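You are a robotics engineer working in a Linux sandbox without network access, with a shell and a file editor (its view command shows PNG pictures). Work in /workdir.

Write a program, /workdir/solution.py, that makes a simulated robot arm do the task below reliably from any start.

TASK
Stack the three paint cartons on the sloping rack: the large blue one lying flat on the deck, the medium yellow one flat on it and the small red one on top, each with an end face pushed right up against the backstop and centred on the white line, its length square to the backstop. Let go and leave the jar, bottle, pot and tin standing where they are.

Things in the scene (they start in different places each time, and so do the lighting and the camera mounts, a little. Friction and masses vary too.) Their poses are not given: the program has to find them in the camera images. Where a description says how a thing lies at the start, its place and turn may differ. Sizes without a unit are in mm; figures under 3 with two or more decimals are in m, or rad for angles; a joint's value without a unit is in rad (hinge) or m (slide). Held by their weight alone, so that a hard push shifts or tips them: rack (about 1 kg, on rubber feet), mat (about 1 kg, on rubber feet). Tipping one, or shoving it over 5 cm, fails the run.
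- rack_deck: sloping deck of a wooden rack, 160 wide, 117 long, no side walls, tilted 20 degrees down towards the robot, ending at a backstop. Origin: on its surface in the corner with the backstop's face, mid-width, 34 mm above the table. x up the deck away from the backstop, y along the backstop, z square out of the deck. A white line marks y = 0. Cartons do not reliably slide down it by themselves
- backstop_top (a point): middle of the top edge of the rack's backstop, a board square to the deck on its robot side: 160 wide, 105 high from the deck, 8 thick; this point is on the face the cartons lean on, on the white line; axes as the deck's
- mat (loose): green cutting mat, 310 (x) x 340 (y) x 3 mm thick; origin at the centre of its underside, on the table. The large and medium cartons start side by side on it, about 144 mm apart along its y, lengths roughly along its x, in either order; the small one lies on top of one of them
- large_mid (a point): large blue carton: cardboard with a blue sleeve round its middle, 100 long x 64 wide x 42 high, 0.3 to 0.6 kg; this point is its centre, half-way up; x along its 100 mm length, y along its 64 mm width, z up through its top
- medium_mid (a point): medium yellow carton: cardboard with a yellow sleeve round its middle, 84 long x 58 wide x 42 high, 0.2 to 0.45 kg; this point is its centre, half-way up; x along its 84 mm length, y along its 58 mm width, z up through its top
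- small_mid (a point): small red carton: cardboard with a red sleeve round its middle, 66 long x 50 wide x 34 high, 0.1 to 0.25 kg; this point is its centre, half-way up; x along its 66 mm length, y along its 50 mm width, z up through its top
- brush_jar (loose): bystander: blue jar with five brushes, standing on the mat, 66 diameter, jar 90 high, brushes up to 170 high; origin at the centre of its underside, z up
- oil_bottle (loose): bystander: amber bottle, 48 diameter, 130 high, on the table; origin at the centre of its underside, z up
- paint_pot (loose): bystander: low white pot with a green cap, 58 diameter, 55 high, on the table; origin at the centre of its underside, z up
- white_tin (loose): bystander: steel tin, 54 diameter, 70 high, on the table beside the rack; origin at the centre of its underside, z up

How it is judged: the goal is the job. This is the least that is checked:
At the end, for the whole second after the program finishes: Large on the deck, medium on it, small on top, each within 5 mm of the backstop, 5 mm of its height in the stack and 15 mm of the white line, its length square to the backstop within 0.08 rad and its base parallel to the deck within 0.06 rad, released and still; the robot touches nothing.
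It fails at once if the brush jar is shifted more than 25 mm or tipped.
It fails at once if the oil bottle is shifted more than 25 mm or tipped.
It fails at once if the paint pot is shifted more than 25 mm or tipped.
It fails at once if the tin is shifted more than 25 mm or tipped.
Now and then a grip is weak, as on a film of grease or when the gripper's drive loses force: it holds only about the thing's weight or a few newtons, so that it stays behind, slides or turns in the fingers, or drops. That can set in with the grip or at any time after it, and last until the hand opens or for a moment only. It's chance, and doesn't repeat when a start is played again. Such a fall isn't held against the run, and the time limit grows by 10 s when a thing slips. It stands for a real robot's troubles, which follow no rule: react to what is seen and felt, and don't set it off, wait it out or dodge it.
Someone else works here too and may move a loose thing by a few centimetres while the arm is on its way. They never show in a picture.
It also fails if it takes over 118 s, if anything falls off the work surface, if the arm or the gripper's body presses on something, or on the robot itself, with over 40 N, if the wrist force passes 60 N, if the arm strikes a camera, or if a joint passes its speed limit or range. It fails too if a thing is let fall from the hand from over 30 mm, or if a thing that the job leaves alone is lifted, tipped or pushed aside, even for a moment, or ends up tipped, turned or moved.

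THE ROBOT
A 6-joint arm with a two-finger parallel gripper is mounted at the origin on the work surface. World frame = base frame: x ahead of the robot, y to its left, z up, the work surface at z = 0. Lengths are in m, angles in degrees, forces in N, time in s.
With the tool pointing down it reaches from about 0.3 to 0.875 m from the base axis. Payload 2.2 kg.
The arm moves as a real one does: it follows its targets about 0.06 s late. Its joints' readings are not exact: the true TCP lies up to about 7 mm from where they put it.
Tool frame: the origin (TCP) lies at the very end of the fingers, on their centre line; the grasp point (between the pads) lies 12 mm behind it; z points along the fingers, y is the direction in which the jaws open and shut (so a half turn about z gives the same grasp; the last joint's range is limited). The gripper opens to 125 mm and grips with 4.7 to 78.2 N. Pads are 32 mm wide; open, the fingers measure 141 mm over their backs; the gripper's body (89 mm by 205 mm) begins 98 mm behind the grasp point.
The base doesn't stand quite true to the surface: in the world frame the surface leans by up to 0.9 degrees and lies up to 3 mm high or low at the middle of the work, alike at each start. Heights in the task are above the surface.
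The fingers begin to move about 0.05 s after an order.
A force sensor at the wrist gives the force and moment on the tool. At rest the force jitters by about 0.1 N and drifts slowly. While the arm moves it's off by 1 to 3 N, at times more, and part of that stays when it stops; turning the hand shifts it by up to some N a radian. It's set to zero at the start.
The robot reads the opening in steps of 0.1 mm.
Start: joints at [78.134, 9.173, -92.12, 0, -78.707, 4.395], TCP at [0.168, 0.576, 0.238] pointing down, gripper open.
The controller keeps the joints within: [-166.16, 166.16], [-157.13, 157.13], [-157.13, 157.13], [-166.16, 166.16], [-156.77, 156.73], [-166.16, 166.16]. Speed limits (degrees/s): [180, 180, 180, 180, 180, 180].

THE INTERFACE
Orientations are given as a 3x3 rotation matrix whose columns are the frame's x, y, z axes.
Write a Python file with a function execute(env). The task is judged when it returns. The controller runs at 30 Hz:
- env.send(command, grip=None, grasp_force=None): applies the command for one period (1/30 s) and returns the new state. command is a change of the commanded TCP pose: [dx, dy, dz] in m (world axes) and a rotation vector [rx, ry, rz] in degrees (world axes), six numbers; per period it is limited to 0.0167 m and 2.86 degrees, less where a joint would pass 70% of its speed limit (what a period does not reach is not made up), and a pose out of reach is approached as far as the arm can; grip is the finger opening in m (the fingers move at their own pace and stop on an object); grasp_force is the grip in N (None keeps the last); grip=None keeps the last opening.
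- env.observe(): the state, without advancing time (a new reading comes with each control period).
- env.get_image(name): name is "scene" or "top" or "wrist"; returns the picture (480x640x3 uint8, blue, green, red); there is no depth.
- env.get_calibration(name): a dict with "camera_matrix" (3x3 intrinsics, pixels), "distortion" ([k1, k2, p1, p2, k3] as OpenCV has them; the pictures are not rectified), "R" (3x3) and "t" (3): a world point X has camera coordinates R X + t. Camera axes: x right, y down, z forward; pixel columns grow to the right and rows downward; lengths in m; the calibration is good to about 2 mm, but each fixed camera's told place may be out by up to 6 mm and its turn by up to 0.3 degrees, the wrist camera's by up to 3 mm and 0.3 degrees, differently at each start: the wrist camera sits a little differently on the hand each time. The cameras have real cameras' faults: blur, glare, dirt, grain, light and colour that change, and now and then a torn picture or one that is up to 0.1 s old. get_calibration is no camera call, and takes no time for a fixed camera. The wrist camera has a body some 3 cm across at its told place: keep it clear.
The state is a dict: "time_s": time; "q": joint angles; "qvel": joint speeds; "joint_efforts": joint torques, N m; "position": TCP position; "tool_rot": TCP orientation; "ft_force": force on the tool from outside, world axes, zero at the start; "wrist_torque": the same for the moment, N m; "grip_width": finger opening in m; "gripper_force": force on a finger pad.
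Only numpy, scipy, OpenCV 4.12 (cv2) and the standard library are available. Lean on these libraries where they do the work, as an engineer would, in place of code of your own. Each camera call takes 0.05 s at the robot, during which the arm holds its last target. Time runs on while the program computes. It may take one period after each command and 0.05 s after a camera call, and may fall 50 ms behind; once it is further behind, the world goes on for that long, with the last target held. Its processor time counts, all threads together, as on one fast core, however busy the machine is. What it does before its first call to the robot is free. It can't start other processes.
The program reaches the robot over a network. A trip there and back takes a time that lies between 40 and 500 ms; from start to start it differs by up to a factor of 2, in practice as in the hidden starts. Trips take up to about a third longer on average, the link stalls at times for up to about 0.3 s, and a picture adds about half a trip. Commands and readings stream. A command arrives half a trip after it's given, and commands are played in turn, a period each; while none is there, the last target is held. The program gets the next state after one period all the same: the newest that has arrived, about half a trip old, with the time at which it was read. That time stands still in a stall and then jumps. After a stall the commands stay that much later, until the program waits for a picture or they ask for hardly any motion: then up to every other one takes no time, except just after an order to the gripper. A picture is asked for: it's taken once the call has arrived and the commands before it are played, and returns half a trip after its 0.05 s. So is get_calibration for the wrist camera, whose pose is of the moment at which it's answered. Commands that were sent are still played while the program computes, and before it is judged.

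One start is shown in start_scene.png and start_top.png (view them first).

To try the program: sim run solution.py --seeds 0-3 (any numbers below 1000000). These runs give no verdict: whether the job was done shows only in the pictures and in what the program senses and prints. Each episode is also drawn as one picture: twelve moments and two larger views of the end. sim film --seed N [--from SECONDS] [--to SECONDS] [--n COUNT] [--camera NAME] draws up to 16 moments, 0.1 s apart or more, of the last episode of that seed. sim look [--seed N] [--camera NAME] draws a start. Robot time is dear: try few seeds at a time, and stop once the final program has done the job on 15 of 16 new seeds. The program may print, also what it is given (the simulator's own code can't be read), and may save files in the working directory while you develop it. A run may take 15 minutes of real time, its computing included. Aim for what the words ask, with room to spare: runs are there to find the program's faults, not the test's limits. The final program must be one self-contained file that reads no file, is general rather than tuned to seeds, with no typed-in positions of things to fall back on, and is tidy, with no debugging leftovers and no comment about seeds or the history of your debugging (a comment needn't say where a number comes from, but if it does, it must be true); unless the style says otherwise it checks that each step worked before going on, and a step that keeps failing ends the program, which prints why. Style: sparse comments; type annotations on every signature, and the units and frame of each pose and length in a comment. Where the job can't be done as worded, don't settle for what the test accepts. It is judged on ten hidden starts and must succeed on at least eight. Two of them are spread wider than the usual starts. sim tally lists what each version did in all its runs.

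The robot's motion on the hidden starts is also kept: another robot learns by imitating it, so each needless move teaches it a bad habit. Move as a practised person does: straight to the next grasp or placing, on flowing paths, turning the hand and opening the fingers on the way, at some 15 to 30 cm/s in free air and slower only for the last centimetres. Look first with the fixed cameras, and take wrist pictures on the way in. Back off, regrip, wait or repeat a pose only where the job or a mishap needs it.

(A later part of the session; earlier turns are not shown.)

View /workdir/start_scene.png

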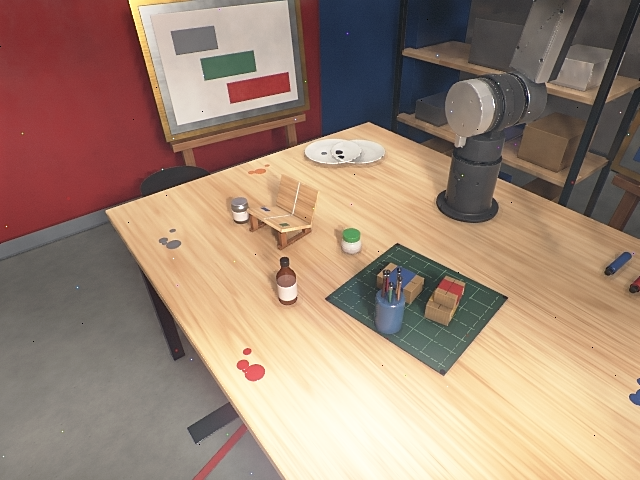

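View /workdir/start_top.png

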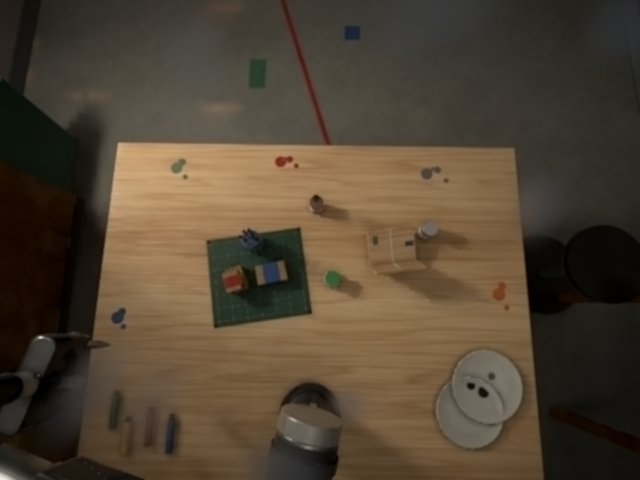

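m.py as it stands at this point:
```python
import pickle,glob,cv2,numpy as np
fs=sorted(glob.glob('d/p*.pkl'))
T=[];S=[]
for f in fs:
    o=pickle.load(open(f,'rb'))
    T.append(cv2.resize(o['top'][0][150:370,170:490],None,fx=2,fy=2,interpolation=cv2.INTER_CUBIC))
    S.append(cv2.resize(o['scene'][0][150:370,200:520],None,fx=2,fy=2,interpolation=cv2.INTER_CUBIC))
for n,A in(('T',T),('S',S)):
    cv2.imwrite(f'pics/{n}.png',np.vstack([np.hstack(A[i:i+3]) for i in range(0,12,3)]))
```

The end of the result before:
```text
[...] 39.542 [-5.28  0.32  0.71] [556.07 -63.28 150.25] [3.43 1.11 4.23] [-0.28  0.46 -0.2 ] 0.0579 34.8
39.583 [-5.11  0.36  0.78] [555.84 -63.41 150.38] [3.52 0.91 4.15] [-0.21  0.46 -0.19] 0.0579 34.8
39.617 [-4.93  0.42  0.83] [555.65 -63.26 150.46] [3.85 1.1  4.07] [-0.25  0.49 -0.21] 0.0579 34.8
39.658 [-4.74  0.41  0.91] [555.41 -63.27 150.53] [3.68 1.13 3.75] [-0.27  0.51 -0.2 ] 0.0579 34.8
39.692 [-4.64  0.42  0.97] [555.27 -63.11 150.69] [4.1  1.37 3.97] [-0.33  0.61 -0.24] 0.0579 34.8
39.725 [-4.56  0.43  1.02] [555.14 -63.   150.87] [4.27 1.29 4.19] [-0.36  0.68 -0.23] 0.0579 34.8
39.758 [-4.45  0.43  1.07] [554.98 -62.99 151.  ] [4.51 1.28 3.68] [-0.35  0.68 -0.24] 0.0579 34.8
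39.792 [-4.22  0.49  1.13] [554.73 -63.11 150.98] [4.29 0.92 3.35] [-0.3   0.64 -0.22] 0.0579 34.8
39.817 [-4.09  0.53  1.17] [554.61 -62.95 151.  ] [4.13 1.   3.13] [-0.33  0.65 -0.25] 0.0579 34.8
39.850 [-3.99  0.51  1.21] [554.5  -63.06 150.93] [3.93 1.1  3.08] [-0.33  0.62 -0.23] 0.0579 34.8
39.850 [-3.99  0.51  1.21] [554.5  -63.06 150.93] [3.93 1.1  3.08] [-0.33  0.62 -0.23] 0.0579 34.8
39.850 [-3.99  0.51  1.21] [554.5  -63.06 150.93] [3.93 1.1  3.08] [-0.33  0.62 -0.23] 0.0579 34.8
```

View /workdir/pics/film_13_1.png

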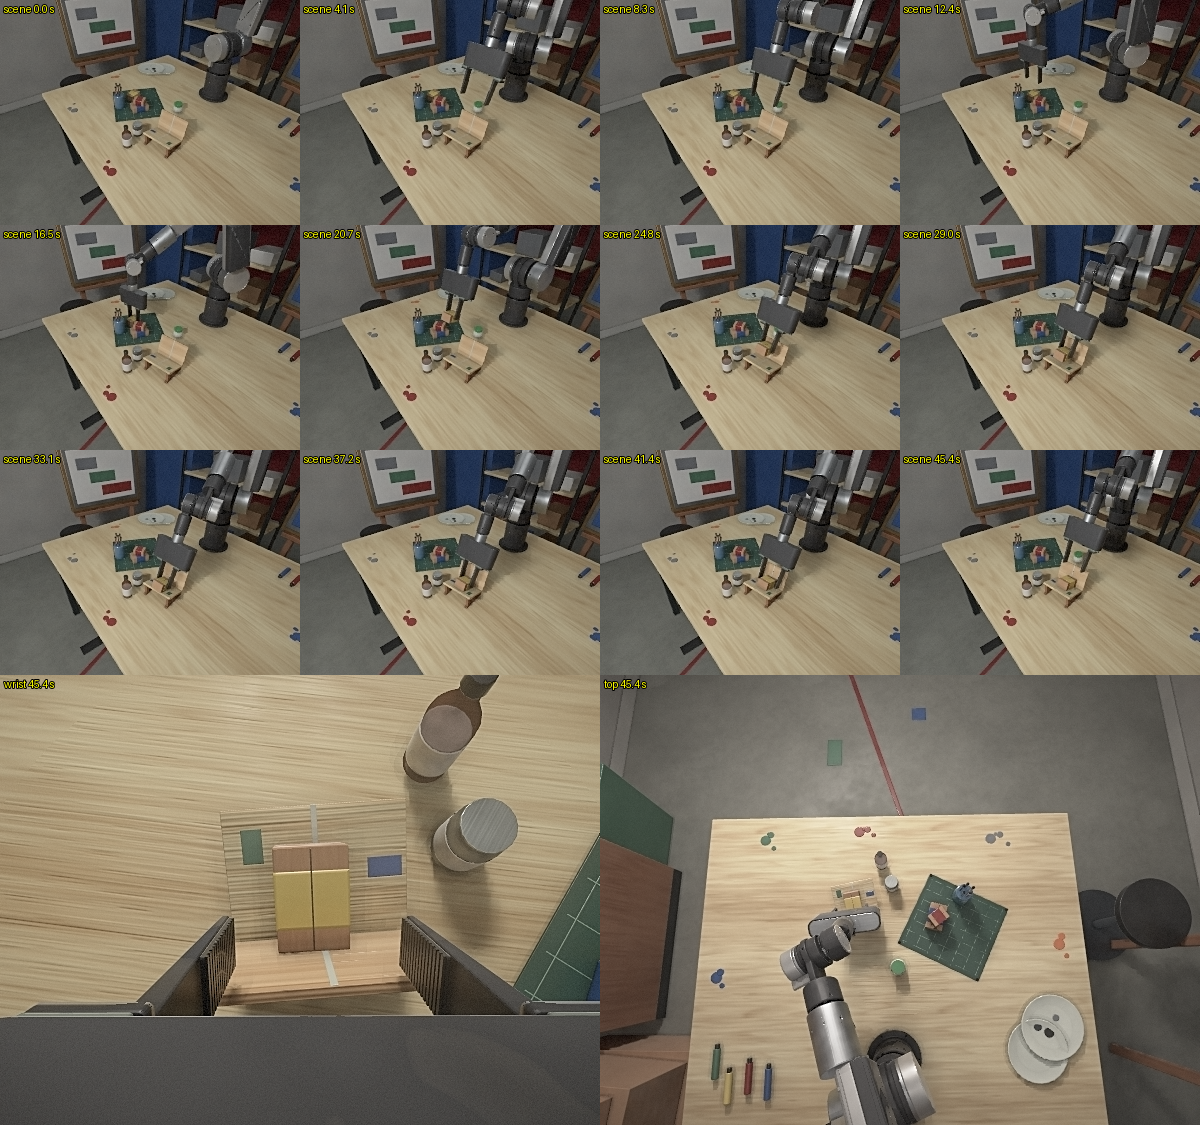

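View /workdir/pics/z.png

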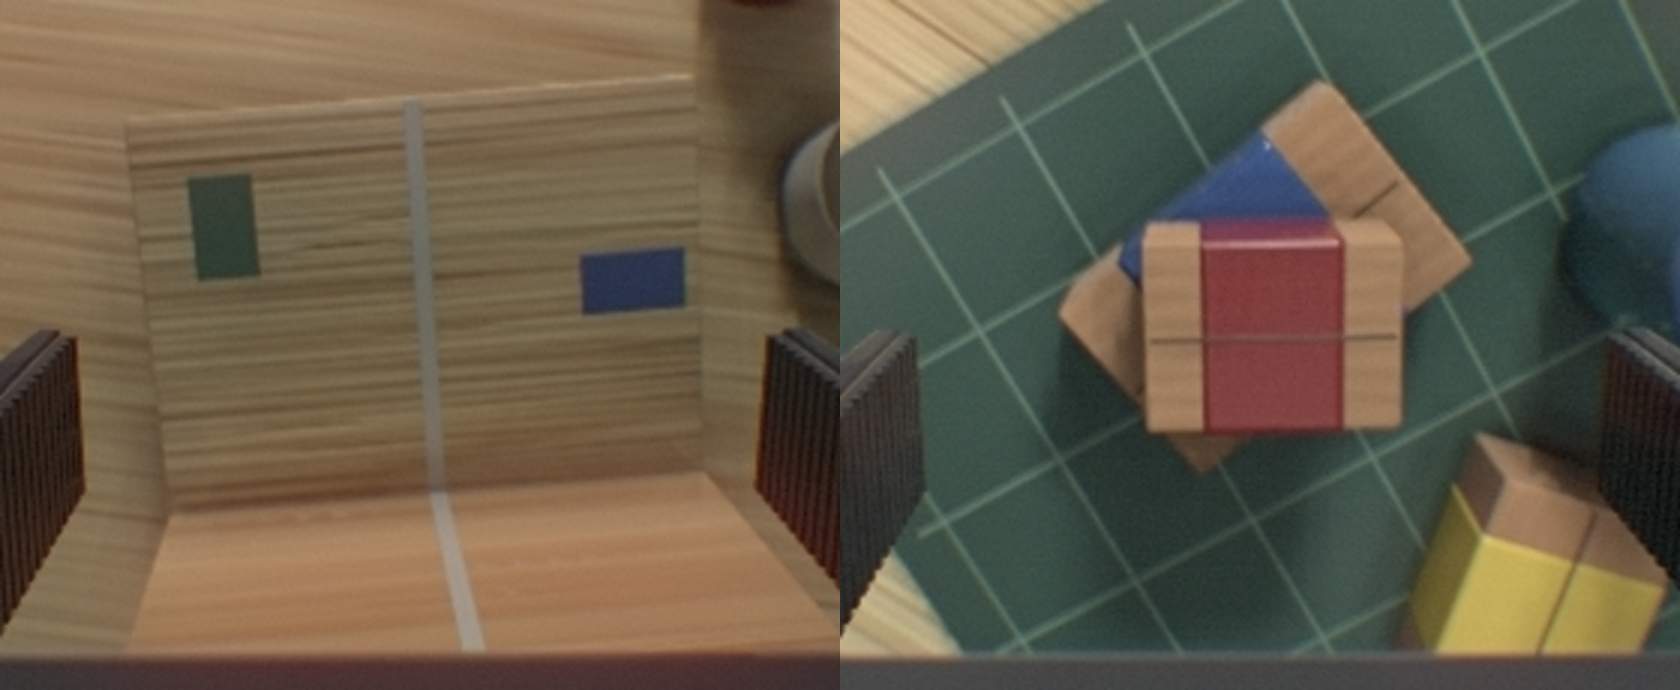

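```bash
cd /workdir; cat > m5.py <<'E'
import pickle,cv2,numpy as np,glob
from scipy.optimize import least_squares
from scipy.spatial.transform import Rotation as Ro
np.set_printoptions(precision=2,suppress=True,linewidth=200)
log,sh=pickle.load(open('d/w1.pkl','rb'))
def ray(c,u,v):
    p=cv2.undistortPoints(np.array([[[200+(u+.5)/3-.5,150+(v+.5)/3-.5]]]),c['camera_matrix'],c['distortion'])[0,0];return np.r_[p,1]
c=sh[4][2]
X=np.array([[117,80,0],[117,-80,0],[0,80,0],[0,-80,0],[117,0,0],[0,0,0]])*1e-3
U=np.array([ray(c,*p)[:2] for p in [(127,117),(692,74),(168,514),(703,473),(411,98),(437,492)]])
def T(p): return Ro.from_euler('ZY',[p[3],-20],degrees=True).as_matrix()
def f(p):
    Y=(X@T(p).T+p[:3])@c['R'].T+c['t'];return ((Y[:,:2]/Y[:,2:]-U)*388).ravel()
r=least_squares(f,[.5,.1,.03,8]);print(r.x*[1e3,1e3,1e3,1],r.fun);p=r.x
o=T(p).T@(-c['R'].T@c['t']-p[:3])
for q in [(188,178),(250,173),(260,275),(198,281),(581,255),(684,247),(685,306),(583,314),(414,300),(431,299)]:
    d=T(p).T@c['R'].T@ray(c,*q);print((o-d*o[2]/d[2])*1e3)
# kinematics
L=log[60::10]
def fk(q,k):
    R=np.eye(3);P=np.zeros(3)
    for ax,a,t in zip('zyyzyz',q*sg,[(k[0],k[1],k[2]),(0,0,k[3]),(k[4],0,k[5]),(0,k[6],0),(k[8],0,k[7]),(0,0,0)]):
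        R=R@Ro.from_euler(ax,a,degrees=True).as_matrix();P=P+R@t
    return P,R
for sg in ([1,1,-1,1,-1,1],[1,1,-1,-1,-1,1]):
    sg=np.array(sg)
    r=least_squares(lambda k:np.concatenate([fk(s['q'],k)[0]-s['position'] for _,s in L]),[0,0,.3,.4,0,.4,0,.3,0]);print(sg,r.x*1e3,abs(r.fun).max(),fk(L[50][1]['q'],r.x)[1].T@L[50][1]['tool_rot'])
for i in (4,5,7):
    lab=cv2.cvtColor(cv2.blur(sh[i][1],(3,3)),cv2.COLOR_BGR2Lab).astype(int)-[0,128,128]
    P={4:dict(gs=(274,226),bs=(411,243),deck=(310,240),line=(341,250),tin=(515,205),table=(200,150)),5:dict(red=(345,275),card=(378,275),blue=(340,212),mat=(250,230),jar=(480,215),pot=(80,322),table=(200,120)),7:dict(yel=(330,255),card=(330,305))}[i]
    print({k:lab[v[1],v[0]] for k,v in P.items()})
fs=sorted(glob.glob('d/p*.pkl'));o=pickle.load(open(fs[3],'rb'))
cv2.imwrite('pics/z.png',np.hstack([cv2.resize(o['scene'][0][200:390,195:490],None,fx=4,fy=4,interpolation=cv2.INTER_CUBIC),cv2.resize(sh[12][1][185:375,250:440],None,fx=4,fy=4,interpolation=cv2.INTER_CUBIC)]))
E
python3 m5.py
```

View /workdir/pics/z.png

```text
[532.3  133.19  32.94  12.45] [-1.03  0.7   1.31  0.8   0.3  -0.37 -0.45 -0.94  0.05 -0.28 -0.2  -0.  ]
[99.27 63.94  0.  ]
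[99.33 46.5   0.  ]
[70.01 46.34  0.  ]
[69.65 64.12  0.  ]
[ 68.63 -45.78   0.  ]
[ 68.65 -75.69   0.  ]
[ 51.15 -75.69   0.  ]
[ 51.16 -45.75   0.  ]
[59.22  2.93  0.  ]
[59.13 -1.97  0.  ]
[ 1  1 -1  1 -1  1] [ -0.    15.86 339.56 404.13  -0.   544.37 -61.81 393.43  -0.  ] 2.9008767610250175e-10 [[-1. -0.  0.]
 [ 0. -1. -0.]
 [ 0. -0.  1.]]
[ 1  1 -1 -1 -1  1] [  20.55 -271.24    6.75  -62.86 -332.48  377.87  212.21  -26.9   -60.24] 0.04144946249861914 [[-0.98 -0.19 -0.07]
 [ 0.2  -0.97 -0.16]
 [-0.04 -0.17  0.98]]
{'gs': array([63, -8,  5]), 'bs': array([ 56,   4, -17]), 'deck': array([108,   1,  16]), 'line': array([115,  -1,   6]), 'tin': array([96,  1,  2]), 'table': array([142,   6,  20])}
{'red': array([91, 28, 13]), 'card': array([136,   8,  22]), 'blue': array([ 84,   5, -25]), 'mat': array([92, -9,  2]), 'jar': array([ 91,  -5, -14]), 'pot': array([128, -31,  22]), 'table': array([185,   4,  25])}
{'yel': array([206,  -4,  51]), 'card': array([162,  11,  26])}
```

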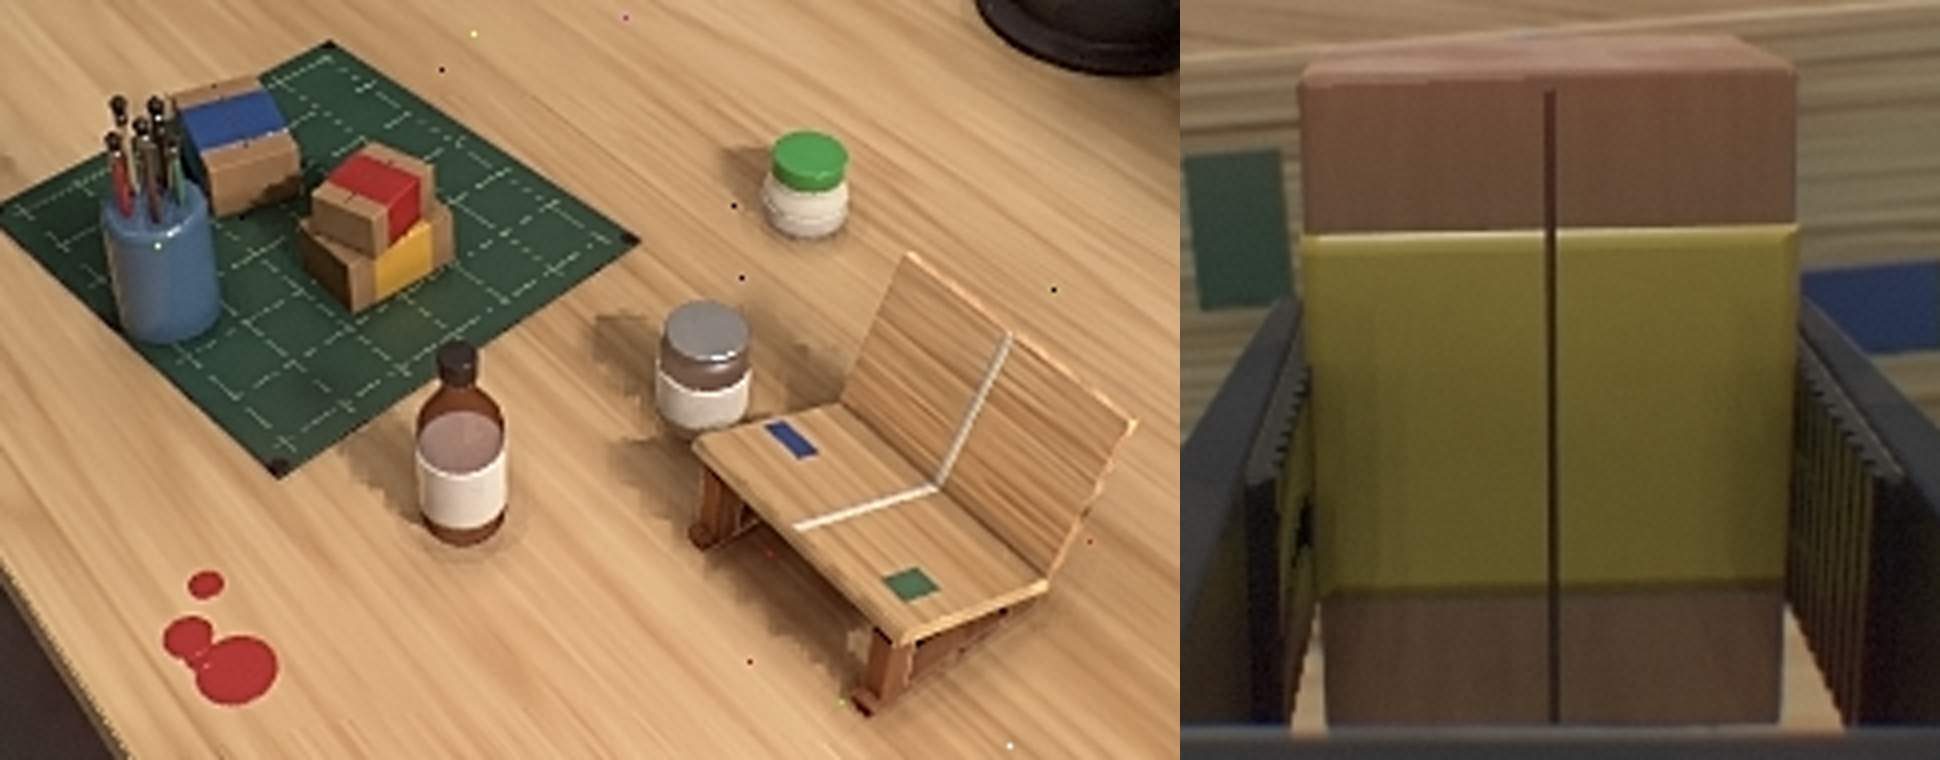

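```bash
cd /workdir; cat > a_vision.py <<'E'
"""Stack three paint cartons on a sloping rack, against its backstop.

Lengths are in m, angles in rad, forces in N and times in s unless a comment says otherwise.
A pose is a 4x4 matrix that takes a thing's own frame to the world (robot base) frame.
"""
from __future__ import annotations

from dataclasses import dataclass
from itertools import product
from typing import Any, Iterable, Iterator, NamedTuple, Sequence

import cv2
import numpy as np
from numpy.typing import ArrayLike
from scipy import ndimage
from scipy.optimize import least_squares
from scipy.spatial.transform import Rotation

Array = np.ndarray
X, Y, Z = np.eye(3)
DEG = np.pi / 180

# Length, width and height in m along a carton's own x, y and z, in stacking order.
CARTONS = {"large": np.array([0.100, 0.064, 0.042]),
           "medium": np.array([0.084, 0.058, 0.042]),
           "small": np.array([0.066, 0.050, 0.034])}
# Radius and overall height above the underside, m.
BYSTANDERS = {"jar": (0.034, 0.172), "bottle": (0.024, 0.130), "pot": (0.029, 0.055), "tin": (0.027, 0.070)}
MAT_SIZE = np.array([0.310, 0.340, 0.003])  # m, mat frame
DECK_LENGTH, DECK_HALF_WIDTH, BACKSTOP_HEIGHT = 0.117, 0.080, 0.105  # m, rack (deck) frame
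DECK_ORIGIN_HEIGHT = 0.034  # m above the table
DECK_TILT = 20 * DEG


# ---------------------------------------------------------------- geometry

def make_pose(position: ArrayLike = (0, 0, 0), rotvec: ArrayLike = (0, 0, 0)) -> Array:
    """Pose from a position (m) and a rotation vector (rad), both in the parent frame."""
    pose = np.eye(4)
    pose[:3, :3] = cv2.Rodrigues(np.array(rotvec, float))[0]
    pose[:3, 3] = position
    return pose


def transform(pose: Array, points: Array) -> Array:
    """Points (m) from a pose's own frame into its parent frame."""
    return points @ pose[:3, :3].T + pose[:3, 3]


def turned(pose: Array, yaw: float) -> Array:
    """A world pose turned by yaw (rad) about the vertical through its origin."""
    return make_pose(pose[:3, 3], yaw * Z) @ make_pose(-pose[:3, 3]) @ pose


def heading(pose: Array) -> float:
    """Yaw (rad) of a pose's x axis in its parent frame."""
    return float(np.arctan2(pose[1, 0], pose[0, 0]))


def separation(a: Array, b: Array) -> tuple[float, float]:
    """Distance (m) and angle (rad) between two poses given in the same frame."""
    cosine = (np.trace(a[:3, :3].T @ b[:3, :3]) - 1) / 2
    return float(np.linalg.norm(a[:3, 3] - b[:3, 3])), float(np.arccos(np.clip(cosine, -1, 1)))


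def unit(vectors: Array) -> Array:
    return vectors / (np.linalg.norm(vectors, axis=-1, keepdims=True) + 1e-12)


class Solid(NamedTuple):
    """A box whose upright edges may be rounded, up to a cylinder."""
    pose: Array  # of its centre, in the frame of the points it is asked about
    half: Array  # half sizes, m, own frame
    radius: float = 0.0  # m

    def local(self, points: Array) -> Array:
        return (points - self.pose[:3, 3]) @ self.pose[:3, :3]

    def distance(self, points: Array) -> Array:
        """Signed distance (m) of each point from the surface."""
        out = np.abs(self.local(points)) - self.half
        a, b, top = out[..., 0] + self.radius, out[..., 1] + self.radius, out[..., 2]
        side = np.sqrt(a.clip(0) ** 2 + b.clip(0) ** 2) + np.maximum(a, b).clip(None, 0) - self.radius
        return np.sqrt(side.clip(0) ** 2 + top.clip(0) ** 2) + np.maximum(side, top).clip(None, 0)

    def hides(self, eye: Array, points: Array) -> Array:
        """Whether the line of sight from the eye to each point (m) crosses the box."""
        start = self.local(eye)
        ray = self.local(points) - start + 1e-12
        a, b = (-self.half - start) / ray, (self.half - start) / ray
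        enter, leave = np.minimum(a, b).max(axis=1), np.maximum(a, b).min(axis=1)
        return (enter < leave) & (enter < 0.99) & (leave > 0)

    def skin(self, spacing: float = 0.016) -> Array:
        """Points (m) spread over the faces of the box."""
        axes = [np.linspace(-h, h, int(np.ceil(2 * h / spacing)) + 1) for h in self.half]
        grid = np.stack(np.meshgrid(*axes), axis=-1).reshape(-1, 3)
        return transform(self.pose, grid[np.isclose(np.abs(grid), self.half).any(axis=1)])


def box(pose: Array, low: ArrayLike, high: ArrayLike, radius: float = 0.0) -> Solid:
    """The solid between two opposite corners (m) given in the frame of a pose."""
    return Solid(pose @ make_pose(np.add(low, high) / 2), np.abs(np.subtract(high, low)) / 2, radius)


# ---------------------------------------------------------------- edge models

# What tells a surface from its surroundings: weights on View.colour's (light, red, yellow).
RED = np.array([0.0, 0.07, -0.02])
YELLOW = np.array([0.0, -0.06, 0.08])
BLUE = np.array([0.0, 0.01, -0.05])
GREEN = np.array([-0.01, -0.09, 0.0])
CARDBOARD = np.array([0.0, 0.12, 0.0])
WHITE = np.array([0.10, -0.03, -0.14])
STEEL = np.array([0.0, 0.0, -0.09])
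DARK = np.array([-0.12, 0.0, 0.0])
SLEEVES = {"large": BLUE, "medium": YELLOW, "small": RED}
NO_FACE = np.zeros(3)


class Model(NamedTuple):
    """A thing's edges, as rows made by edge(), and a coloured spot by which to find it."""
    edges: Array
    spot: Array  # m, own frame
    spot_radius: float  # m
    spot_colour: Array


POINT, TANGENT, OUTWARD, FACE_A, FACE_B, COLOUR = (slice(i, i + 3) for i in range(0, 18, 3))
INSET, ROUNDING = 18, 19


def edge(a: Array, b: Array, outward: Array, colour: Array, face_a: Array, face_b: Array = NO_FACE,
         inset: float = 0.008, rounding: float = 0.0, spacing: float = 0.005) -> Array:
    """Samples of the edge a-b (m, own frame), which shows when just one of two faces is in view.

    The colour reaches at least inset (m) inwards; rounding (m) is the edge's radius about a-b.
    """
    count = max(1, round(float(np.linalg.norm(b - a)) / spacing))
    points = a + np.outer((np.arange(count) + 0.5) / count, b - a)
    rest = np.r_[unit(b - a), outward, face_a, face_b, colour, inset, rounding]
    return np.c_[points, np.tile(rest, (count, 1))]


def patch(centre: ArrayLike, size: ArrayLike, colour: Array, inset: float, spacing: float) -> list[Array]:
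    """Outline of a rectangle (m, own frame) that faces along z."""
    dx, dy = X * size[0] / 2, Y * size[1] / 2
    return [edge(centre + out - along, centre + out + along, unit(out), colour, Z, inset=inset, spacing=spacing)
            for out, along in ((dx, dy), (-dx, dy), (dy, dx), (-dy, dx))]


def drum(radius: float, bottom: float, top: float, colour: Array) -> list[Array]:
    """Outline of an upright cylinder (m, own frame)."""
    angles = np.arange(17) * np.pi / 8
    spokes = np.c_[np.cos(angles), np.sin(angles), np.zeros(17)]
    rows = []
    for a, b in zip(spokes, spokes[1:]):
        mid = unit(a + b)
        rows += [edge(radius * a + top * Z, radius * b + top * Z, mid + Z, colour, Z, mid, spacing=0.01),
                 edge(radius * a + bottom * Z, radius * b + bottom * Z, mid - Z, colour, mid, spacing=0.01),
                 edge(radius * mid + bottom * Z, radius * mid + top * Z, mid, colour, a, b, spacing=0.01)]
    return rows


def seam(size: Array) -> Array:
    """The dark joint along a carton's top (m, carton frame)."""
    reach, top = (size[0] / 2 - 0.003) * X, size[2] / 2 * Z
    return np.vstack([edge(top + 0.0005 * out - reach, top + 0.0005 * out + reach, out, 2 * DARK, Z,
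                           inset=0.0005, spacing=0.008) for out in (Y, -Y)])


def carton_model(size: Array, sleeve: Array) -> Model:
    rounding, band = 0.002, 0.275 * size[0]  # m: edge radius and half the sleeve's length
    core = size / 2 - rounding
    rows = [seam(size)]
    for side, face in product((Y, -Y), (Z, -Z)):
        line = (side + face) * core
        for a, b, colour in ((-core[0], -band, CARDBOARD), (-band, band, sleeve), (band, core[0], CARDBOARD)):
            rows.append(edge(line + a * X, line + b * X, side + face, colour, side, face, rounding=rounding))
    for end, face in product((X, -X), (Y, -Y, Z, -Z)):
        along, rim, hem = np.cross(X, face) * core, (end + face) * core, end * band + face * size / 2
        rows.append(edge(rim - along, rim + along, end + face, CARDBOARD, end, face, rounding=rounding))
        rows.append(edge(hem - along, hem + along, end, sleeve, face))
    return Model(np.vstack(rows), np.zeros(3), 0.45 * size[1], sleeve)


def rack_model() -> Model:
    blue_label, green_label = np.array([0.060, -0.0607, 0]), np.array([0.0846, 0.0552, 0])  # m, rack frame
    far, top, side = DECK_LENGTH * X, BACKSTOP_HEIGHT * Z, DECK_HALF_WIDTH * Y
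    wood = np.zeros(3)
    rows = patch(blue_label, (0.018, 0.030), BLUE, 0.008, 0.004)
    rows += patch(green_label, (0.030, 0.018), GREEN, 0.008, 0.004)
    for out in (Y, -Y):
        line, rim = 0.0025 * out, DECK_HALF_WIDTH * out
        for span, face in ((far, Z), (top, X)):
            rows.append(edge(line, line + span, out, WHITE, face, inset=0.0025, spacing=0.007))
            rows.append(edge(rim, rim + span, out, wood, face, spacing=0.012))
    rows.append(edge(far - side, far + side, X, wood, Z, spacing=0.012))
    rows.append(edge(-side, side, -X, wood, X, spacing=0.012))
    return Model(np.vstack(rows), blue_label, 0.012, BLUE)


MODELS = {name: carton_model(size, SLEEVES[name]) for name, size in CARTONS.items()} | {
    "rack": rack_model(),
    "mat": Model(np.vstack(patch(MAT_SIZE * Z, MAT_SIZE, GREEN + DARK / 3, 0.02, 0.025)), np.zeros(3), 0.15, GREEN),
    "jar": Model(np.vstack(drum(0.033, 0.0, 0.090, BLUE + GREEN / 6)), 0.05 * Z, 0.035, BLUE + GREEN / 6),
    "bottle": Model(np.vstack(drum(0.024, 0.015, 0.065, STEEL) + drum(0.011, 0.105, 0.130, DARK)),
                    0.045 * Z, 0.025, STEEL),
    "pot": Model(np.vstack(drum(0.026, 0.042, 0.055, GREEN / 2 + YELLOW / 3)), 0.05 * Z, 0.026, GREEN + YELLOW / 2),
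    "tin": Model(np.vstack(drum(0.027, 0.008, 0.070, STEEL)), 0.04 * Z, 0.028, STEEL)}


# ---------------------------------------------------------------- vision

class View:
    """A rectified picture with its camera; `hand` holds the solids (world) that block its sight."""

    def __init__(self, image: Array, calibration: dict[str, Any], pose: Array, hand: Sequence[Solid]) -> None:
        self.matrix = np.asarray(calibration["camera_matrix"], float)
        self.pose, self.eye, self.hand = pose, pose[:3, 3], list(hand)
        image = cv2.undistort(image, self.matrix, np.asarray(calibration["distortion"], float))
        self.bgr = cv2.GaussianBlur(image.astype(np.float32), (0, 0), 0.7)
        lab = cv2.cvtColor(self.bgr / 255, cv2.COLOR_BGR2Lab)
        light = lab[..., :1] + 10
        self.colour = np.dstack([25 * np.log(light), 60 * lab[..., 1:] / light])

    def homogeneous(self, offsets: Array) -> Array:
        """Homogeneous pixels of offsets from the eye (m, world axes)."""
        return offsets @ (self.pose[:3, :3] @ self.matrix.T)

    def project(self, points: Array) -> Array:
        """Pixels of world points (m)."""
        pixels = self.homogeneous(points - self.eye)
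        return pixels[..., :2] / pixels[..., 2:].clip(1e-3)

    def lift(self, pixels: Array, height: float) -> Array:
        """World points (m) at a world height (m) that show at these pixels."""
        rays = np.c_[pixels, np.ones(len(pixels))] @ np.linalg.inv(self.matrix).T @ self.pose[:3, :3].T
        return self.eye + rays * (height - self.eye[2]) / rays[:, 2:].clip(None, -1e-3)

    def sees(self, points: Array, blockers: Iterable[Solid] = ()) -> Array:
        """Which world points (m) are in the picture and not hidden."""
        pixels = self.project(points)
        seen = ((pixels > 8) & (pixels < np.array(self.bgr.shape[1::-1]) - 8)).all(axis=1)
        for solid in (*self.hand, *blockers):
            seen &= ~solid.hides(self.eye, points)
        return seen


class Contour(NamedTuple):
    """The edge samples of a model that one view shows."""
    points: Array  # m, world
    across: Array  # unit vectors, world: outwards, square to the edge and to the line of sight
    inset: Array  # m along -across
    colour: Array
    share: float  # of the samples turned to the camera, the part that is not hidden


def contour(edges: Array, pose: Array, view: View, blockers: Sequence[Solid]) -> Contour:
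    sight = unit((view.eye - pose[:3, 3]) @ pose[:3, :3] - edges[:, POINT])
    facing_a, facing_b = (sight * edges[:, FACE_A]).sum(axis=1), (sight * edges[:, FACE_B]).sum(axis=1)
    shows = np.where(facing_b == 0, facing_a > 0.15, facing_a * facing_b < 0)
    edges, sight = edges[shows], sight[shows]
    across = unit(np.cross(edges[:, TANGENT], sight))
    slant = (across * edges[:, OUTWARD]).sum(axis=1)
    across = (across * np.sign(slant)[:, None]) @ pose[:3, :3].T
    points = transform(pose, edges[:, POINT]) + across * edges[:, ROUNDING, None]
    seen = view.sees(points, blockers)
    inset = edges[:, INSET] * np.abs(slant)
    return Contour(points[seen], across[seen], inset[seen], edges[seen, COLOUR], seen.sum() / max(len(seen), 1))


def spots(model: Model, view: View, height: float, count: int) -> Array:
    """Pixels of the likeliest blobs of a model's spot colour, at about a world height (m) and in reach."""
    depth = (view.eye[2] - height) / max(-view.pose[2, 2], 0.3)
    sigma = 0.6 * model.spot_radius * view.matrix[0, 0] / depth
    step = max(1, int(sigma / 1.2))
    tint = cv2.resize(cv2.transform(view.colour, model.spot_colour[None]), None, fx=1 / step, fy=1 / step,
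                      interpolation=cv2.INTER_AREA)
    blob = cv2.GaussianBlur(tint, (0, 0), sigma / step) - cv2.GaussianBlur(tint, (0, 0), 2 * sigma / step)
    rows, cols = np.nonzero((blob == cv2.dilate(blob, np.ones((5, 5)))) & (blob > 0.02))
    pixels = (np.c_[cols, rows][np.argsort(-blob[rows, cols])] + 0.5) * step - 0.5
    points = view.lift(pixels, height)
    reach = np.linalg.norm(points[:, :2], axis=1)
    return pixels[(points[:, 0] > 0.2) & (reach < 0.92) & view.sees(points)][:count]


def contrast(outline: Contour, view: View, shifts: Array, slack: float) -> Array:
    """For each shift (m, world), how well the colours slack (m) either side of a contour suit it, up to 1."""
    coloured = outline.colour.any(axis=1)
    if not coloured.any():
        return np.zeros(len(shifts))
    points, across, inset, colour = (field[coloured] for field in outline[:4])
    probes = np.r_[points - across * np.minimum(inset, slack)[:, None], points + across * slack]
    base, moved = view.homogeneous(probes - view.eye).astype(np.float32), view.homogeneous(shifts).astype(np.float32)
    u, v, w = (base[:, i, None] + moved[:, i] for i in range(3))
    inner, outer = np.split(cv2.remap(view.colour, u / w, v / w, cv2.INTER_LINEAR, borderMode=cv2.BORDER_REPLICATE), 2)
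    votes = np.tanh((inner - outer) @ colour[:, :, None].astype(np.float32))
    return votes.mean(axis=0)[:, 0] * min(1.0, 0.3 + outline.share)


def search(model: Model, guesses: Iterable[Array], views: Sequence[View], blockers: Sequence[Solid],
           step: float, steps: int) -> list[tuple[float, Array]]:
    """Slide each guessed world pose over a level grid (step in m); scores and poses, best first."""
    line = np.arange(-steps, steps + 1) * step
    shifts = np.stack(np.meshgrid(line, line, [0.0]), axis=-1).reshape(-1, 3)
    found = []
    for guess in guesses:
        maps = np.array([contrast(contour(model.edges, guess, view, blockers), view, shifts, 1.3 * step)
                         for view in views]).reshape(-1, len(line), len(line))
        if len(views) > 1:  # the cameras' calibrations disagree by a step or so
            maps = 0.2 * maps + 0.8 * ndimage.maximum_filter(maps, (1, 3, 3))
        scores = maps.mean(axis=0).ravel()
        found.append((float(scores.max()), make_pose(shifts[scores.argmax()]) @ guess))
    return sorted(found, key=lambda entry: -entry[0])


def find_edges(outline: Contour, view: View, reach: float) -> tuple[Array, Array, Array, Array]:
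    """Each sample's pixel and normal, the offset (px) of the best edge within reach (px), and its weight."""
    pixels = view.project(outline.points)
    normals = unit(view.project(outline.points + 1e-4 * outline.across) - pixels)
    offsets = np.arange(-reach - 2, reach + 2.1, 0.25)
    grid = (pixels[:, None] + offsets[:, None] * normals[:, None]).astype(np.float32)
    slope, tint = (4 * ndimage.gaussian_filter1d(cv2.remap(image, grid, None, cv2.INTER_LINEAR), 2.5, axis=1, order=1)
                   for image in (view.bgr, view.colour))
    strength = np.linalg.norm(slope, axis=2)
    agreement = (0.4 - 4 * np.einsum("nkc,nc->nk", tint, outline.colour)).clip(0, 1)
    weight = (strength == ndimage.maximum_filter1d(strength, 5, axis=1)) * agreement * strength / (strength + 5)
    best = (weight * np.exp(-0.5 * (offsets / reach) ** 2) * (np.abs(offsets) <= reach)).argmax(axis=1)
    return pixels, normals, offsets[best], weight[np.arange(len(best)), best] * (best > 0)


def support(edges: Array, pose: Array, view: View, blockers: Sequence[Solid]) -> float:
    """The share of a model's visible coloured edges that the picture bears out at this world pose."""
    outline = contour(edges, pose, view, blockers)
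    coloured = outline.colour.any(axis=1)
    if outline.share < 0.25 or coloured.sum() < 6:
        return 0.0
    _, _, offsets, weights = find_edges(outline, view, 3)
    return float(((np.abs(offsets) < 1.6) & (weights > 0.2))[coloured].mean())


def fit(model: Model, guess: Array, view: View, blockers: Sequence[Solid], spread: Array) -> tuple[float, Array]:
    """Fit a world pose to the picture's edges; returns its support and the pose.

    spread is how far off the guess may be: along (m) and about (rad) the thing's own axes.
    """
    def posed(change: Array) -> Array:
        return guess @ make_pose(*np.split(change * spread, 2))

    def misfit(change: Array, points: Array, normals: Array, goals: Array, weights: Array) -> Array:
        errors = (view.project(transform(posed(change), points)) * normals).sum(axis=1) - goals
        return np.concatenate([weights * errors, change])

    change = np.zeros(6)
    for reach in (9, 6, 4, 3, 2, 2):  # px
        outline = contour(model.edges, posed(change), view, blockers)
        if len(outline.points) < 15:
            return 0.0, guess
        pixels, normals, offsets, weights = find_edges(outline, view, reach)
        weights = 2 / reach * np.sqrt(weights / (1 + (3 * offsets / reach) ** 2))
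        points = transform(np.linalg.inv(posed(change)), outline.points)
        goals = (pixels * normals).sum(axis=1) + offsets
        change = least_squares(misfit, change, args=(points, normals, goals, weights), method="lm", ftol=1e-2).x
    return support(model.edges, posed(change), view, blockers), posed(change)


def guesses_at_spots(model: Model, views: Sequence[View], attitudes: Sequence[Array], count: int) -> list[Array]:
    """World poses that put the model's spot on a blob; an attitude is a world pose above the origin."""
    heights = [round(float(transform(attitude, model.spot)[2]), 3) for attitude in attitudes]
    blobs = [spots(model, view, heights[0], count) for view in views]
    places: dict[float, list[Array]] = {height: [] for height in heights}
    for (height, kept), (view, pixels) in product(places.items(), zip(views, blobs)):
        kept += [point for point in view.lift(pixels, height)
                 if all(np.linalg.norm(point - other) > 0.015 for other in kept)]
    return [make_pose(point - transform(attitude, model.spot)) @ attitude
            for attitude, height in zip(attitudes, heights) for point in places[height]]
E
cat > t1.py <<'E'
from a_vision import *
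import pickle,glob,time
cv2.setNumThreads(1)
def campose(c):
    T=np.eye(4);T[:3,:3]=c['R'];T[:3,3]=c['t'];return np.linalg.inv(T)
def solids(n,p):
    if n in CARTONS: return [Solid(p,CARTONS[n]/2)]
    if n=='jar': return [box(p,(-.028,-.028,0),(.028,.028,.1))]
    return []
def draw(v,poses,sc=2):
    im=cv2.resize(v.bgr,None,fx=sc,fy=sc,interpolation=cv2.INTER_CUBIC).clip(0,255).astype(np.uint8)
    for n,p in poses.items():
        for u in v.project(contour(MODELS[n].edges,p,v,[]).points): cv2.circle(im,tuple(((u+.5)*sc).astype(int)),1,dict(large=(255,255,0),medium=(0,255,255),small=(255,0,255),tin=(0,0,255),bottle=(255,0,0)).get(n,(0,255,0)),-1)
    return im
if __name__=='__main__':
  A=[];B=[]
  for f in sorted(glob.glob('d/p*.pkl')):
    o=pickle.load(open(f,'rb'));t=time.process_time()
    V=[View(o[n][0],o[n][1],campose(o[n][1]),[]) for n in('top','scene')]
    P={};s=''
    for n in ('mat','rack','jar','pot','bottle','tin','small','large','medium'):
        m=MODELS[n];bl=[x for k,p in P.items() for x in solids(k,p)]
        if n=='rack': at=[turned(make_pose(.034*Z,-DECK_TILT*Y),a*DEG) for a in range(-48,49,8)]
        elif n=='mat': at=[make_pose(0*Z,a*DEG*Z) for a in range(-90,90,6)]
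        elif n in CARTONS: at=[make_pose((CARTONS[n][2]/2+.003+.042*(n=='small'))*Z,a*DEG*Z) for a in range(-90,90,15)]
        else: at=[np.eye(4)]
        g=guesses_at_spots(m,V,at,dict(mat=1,rack=8,bottle=8,tin=8).get(n,2))
        if n in('large','medium'): g+=[make_pose(P['small'][:3,3]*[1,1,0])@a for a in at]
        r=search(m,g,V,bl,.012 if n=='mat' else .005,4)
        sec=next((x for x,p in r if separation(p,r[0][1])[0]>.04),0)
        r=search(m,[turned(r[0][1],a*DEG) for a in ((0,) if n in BYSTANDERS else range(-8,9,2))],V,bl,.004,3)
        P[n]=r[0][1];s+=' %s %.2f/%.2f'%(n,r[0][0],sec)
    print('%.2fs'%(time.process_time()-t),s)
    A.append(draw(V[0],P)[300:740,340:980]);B.append(draw(V[1],P)[320:760,400:1040])
  for n,A in(('T',A),('S',B)): cv2.imwrite(f'pics/{n}.png',np.vstack([np.hstack(A[i:i+3]) for i in range(0,12,3)]))
E
OMP_NUM_THREADS=1 python3 t1.py
```

View /workdir/pics/S.png

```text
0.44s  mat 0.75/0.31 rack 0.42/0.23 jar 0.51/0.31 pot 0.76/0.32 bottle 0.60/0.53 tin 0.55/0.60 small 0.59/0.19 large 0.59/0.22 medium 0.46/0.41
0.34s  mat 0.62/0.26 rack 0.54/0.30 jar 0.37/0.21 pot 0.81/0.30 bottle 0.49/0.36 tin 0.52/0.54 small 0.56/0.32 large 0.46/0.15 medium 0.44/0.35
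0.35s  mat 0.81/0.30 rack 0.20/0.22 jar 0.48/0.52 pot 0.81/0.35 bottle 0.58/0.59 tin 0.79/0.69 small 0.66/0.29 large 0.62/0.36 medium 0.53/0.36
0.34s  mat 0.84/0.35 rack 0.60/0.21 jar 0.51/0.43 pot 0.84/0.31 bottle 0.61/0.50 tin 0.72/0.71 small 0.69/0.27 large 0.54/0.40 medium 0.54/0.33
0.35s  mat 0.79/0.35 rack 0.38/0.29 jar 0.53/0.46 pot 0.83/0.35 bottle 0.60/0.57 tin 0.71/0.70 small 0.69/0.32 large 0.56/0.32 medium 0.49/0.18
0.34s  mat 0.84/0.33 rack 0.53/0.22 jar 0.51/0.30 pot 0.83/0.36 bottle 0.62/0.45 tin 0.66/0.59 small 0.61/0.21 large 0.62/0.30 medium 0.50/0.43
0.33s  mat 0.87/0.00 rack 0.22/0.20 jar 0.38/0.42 pot 0.82/0.33 bottle 0.48/0.40 tin 0.64/0.55 small 0.64/0.27 large 0.59/0.37 medium 0.52/0.15
0.34s  mat 0.87/0.35 rack 0.21/0.22 jar 0.43/0.13 pot 0.83/0.39 bottle 0.50/0.38 tin 0.49/0.65 small 0.69/0.28 large 0.68/0.20 medium 0.48/0.43
0.35s  mat 0.49/0.41 rack 0.47/0.22 jar 0.46/0.42 pot 0.82/0.39 bottle 0.55/0.51 tin 0.70/0.76 small 0.63/0.28 large 0.48/0.41 medium 0.54/0.27
0.34s  mat 0.81/0.00 rack 0.57/0.24 jar 0.51/0.28 pot 0.84/0.32 bottle 0.50/0.47 tin 0.58/0.60 small 0.69/0.31 large 0.61/0.20 medium 0.55/0.23
0.33s  mat 0.85/0.43 rack 0.48/0.28 jar 0.43/0.45 pot 0.82/0.29 bottle 0.56/0.58 tin 0.65/0.58 small 0.69/0.26 large 0.60/0.36 medium 0.47/0.24
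0.34s  mat 0.35/0.32 rack 0.39/0.23 jar 0.35/0.32 pot 0.72/0.29 bottle 0.57/0.43 tin 0.33/0.46 small 0.42/0.22 large 0.51/0.26 medium 0.30/0.18
```

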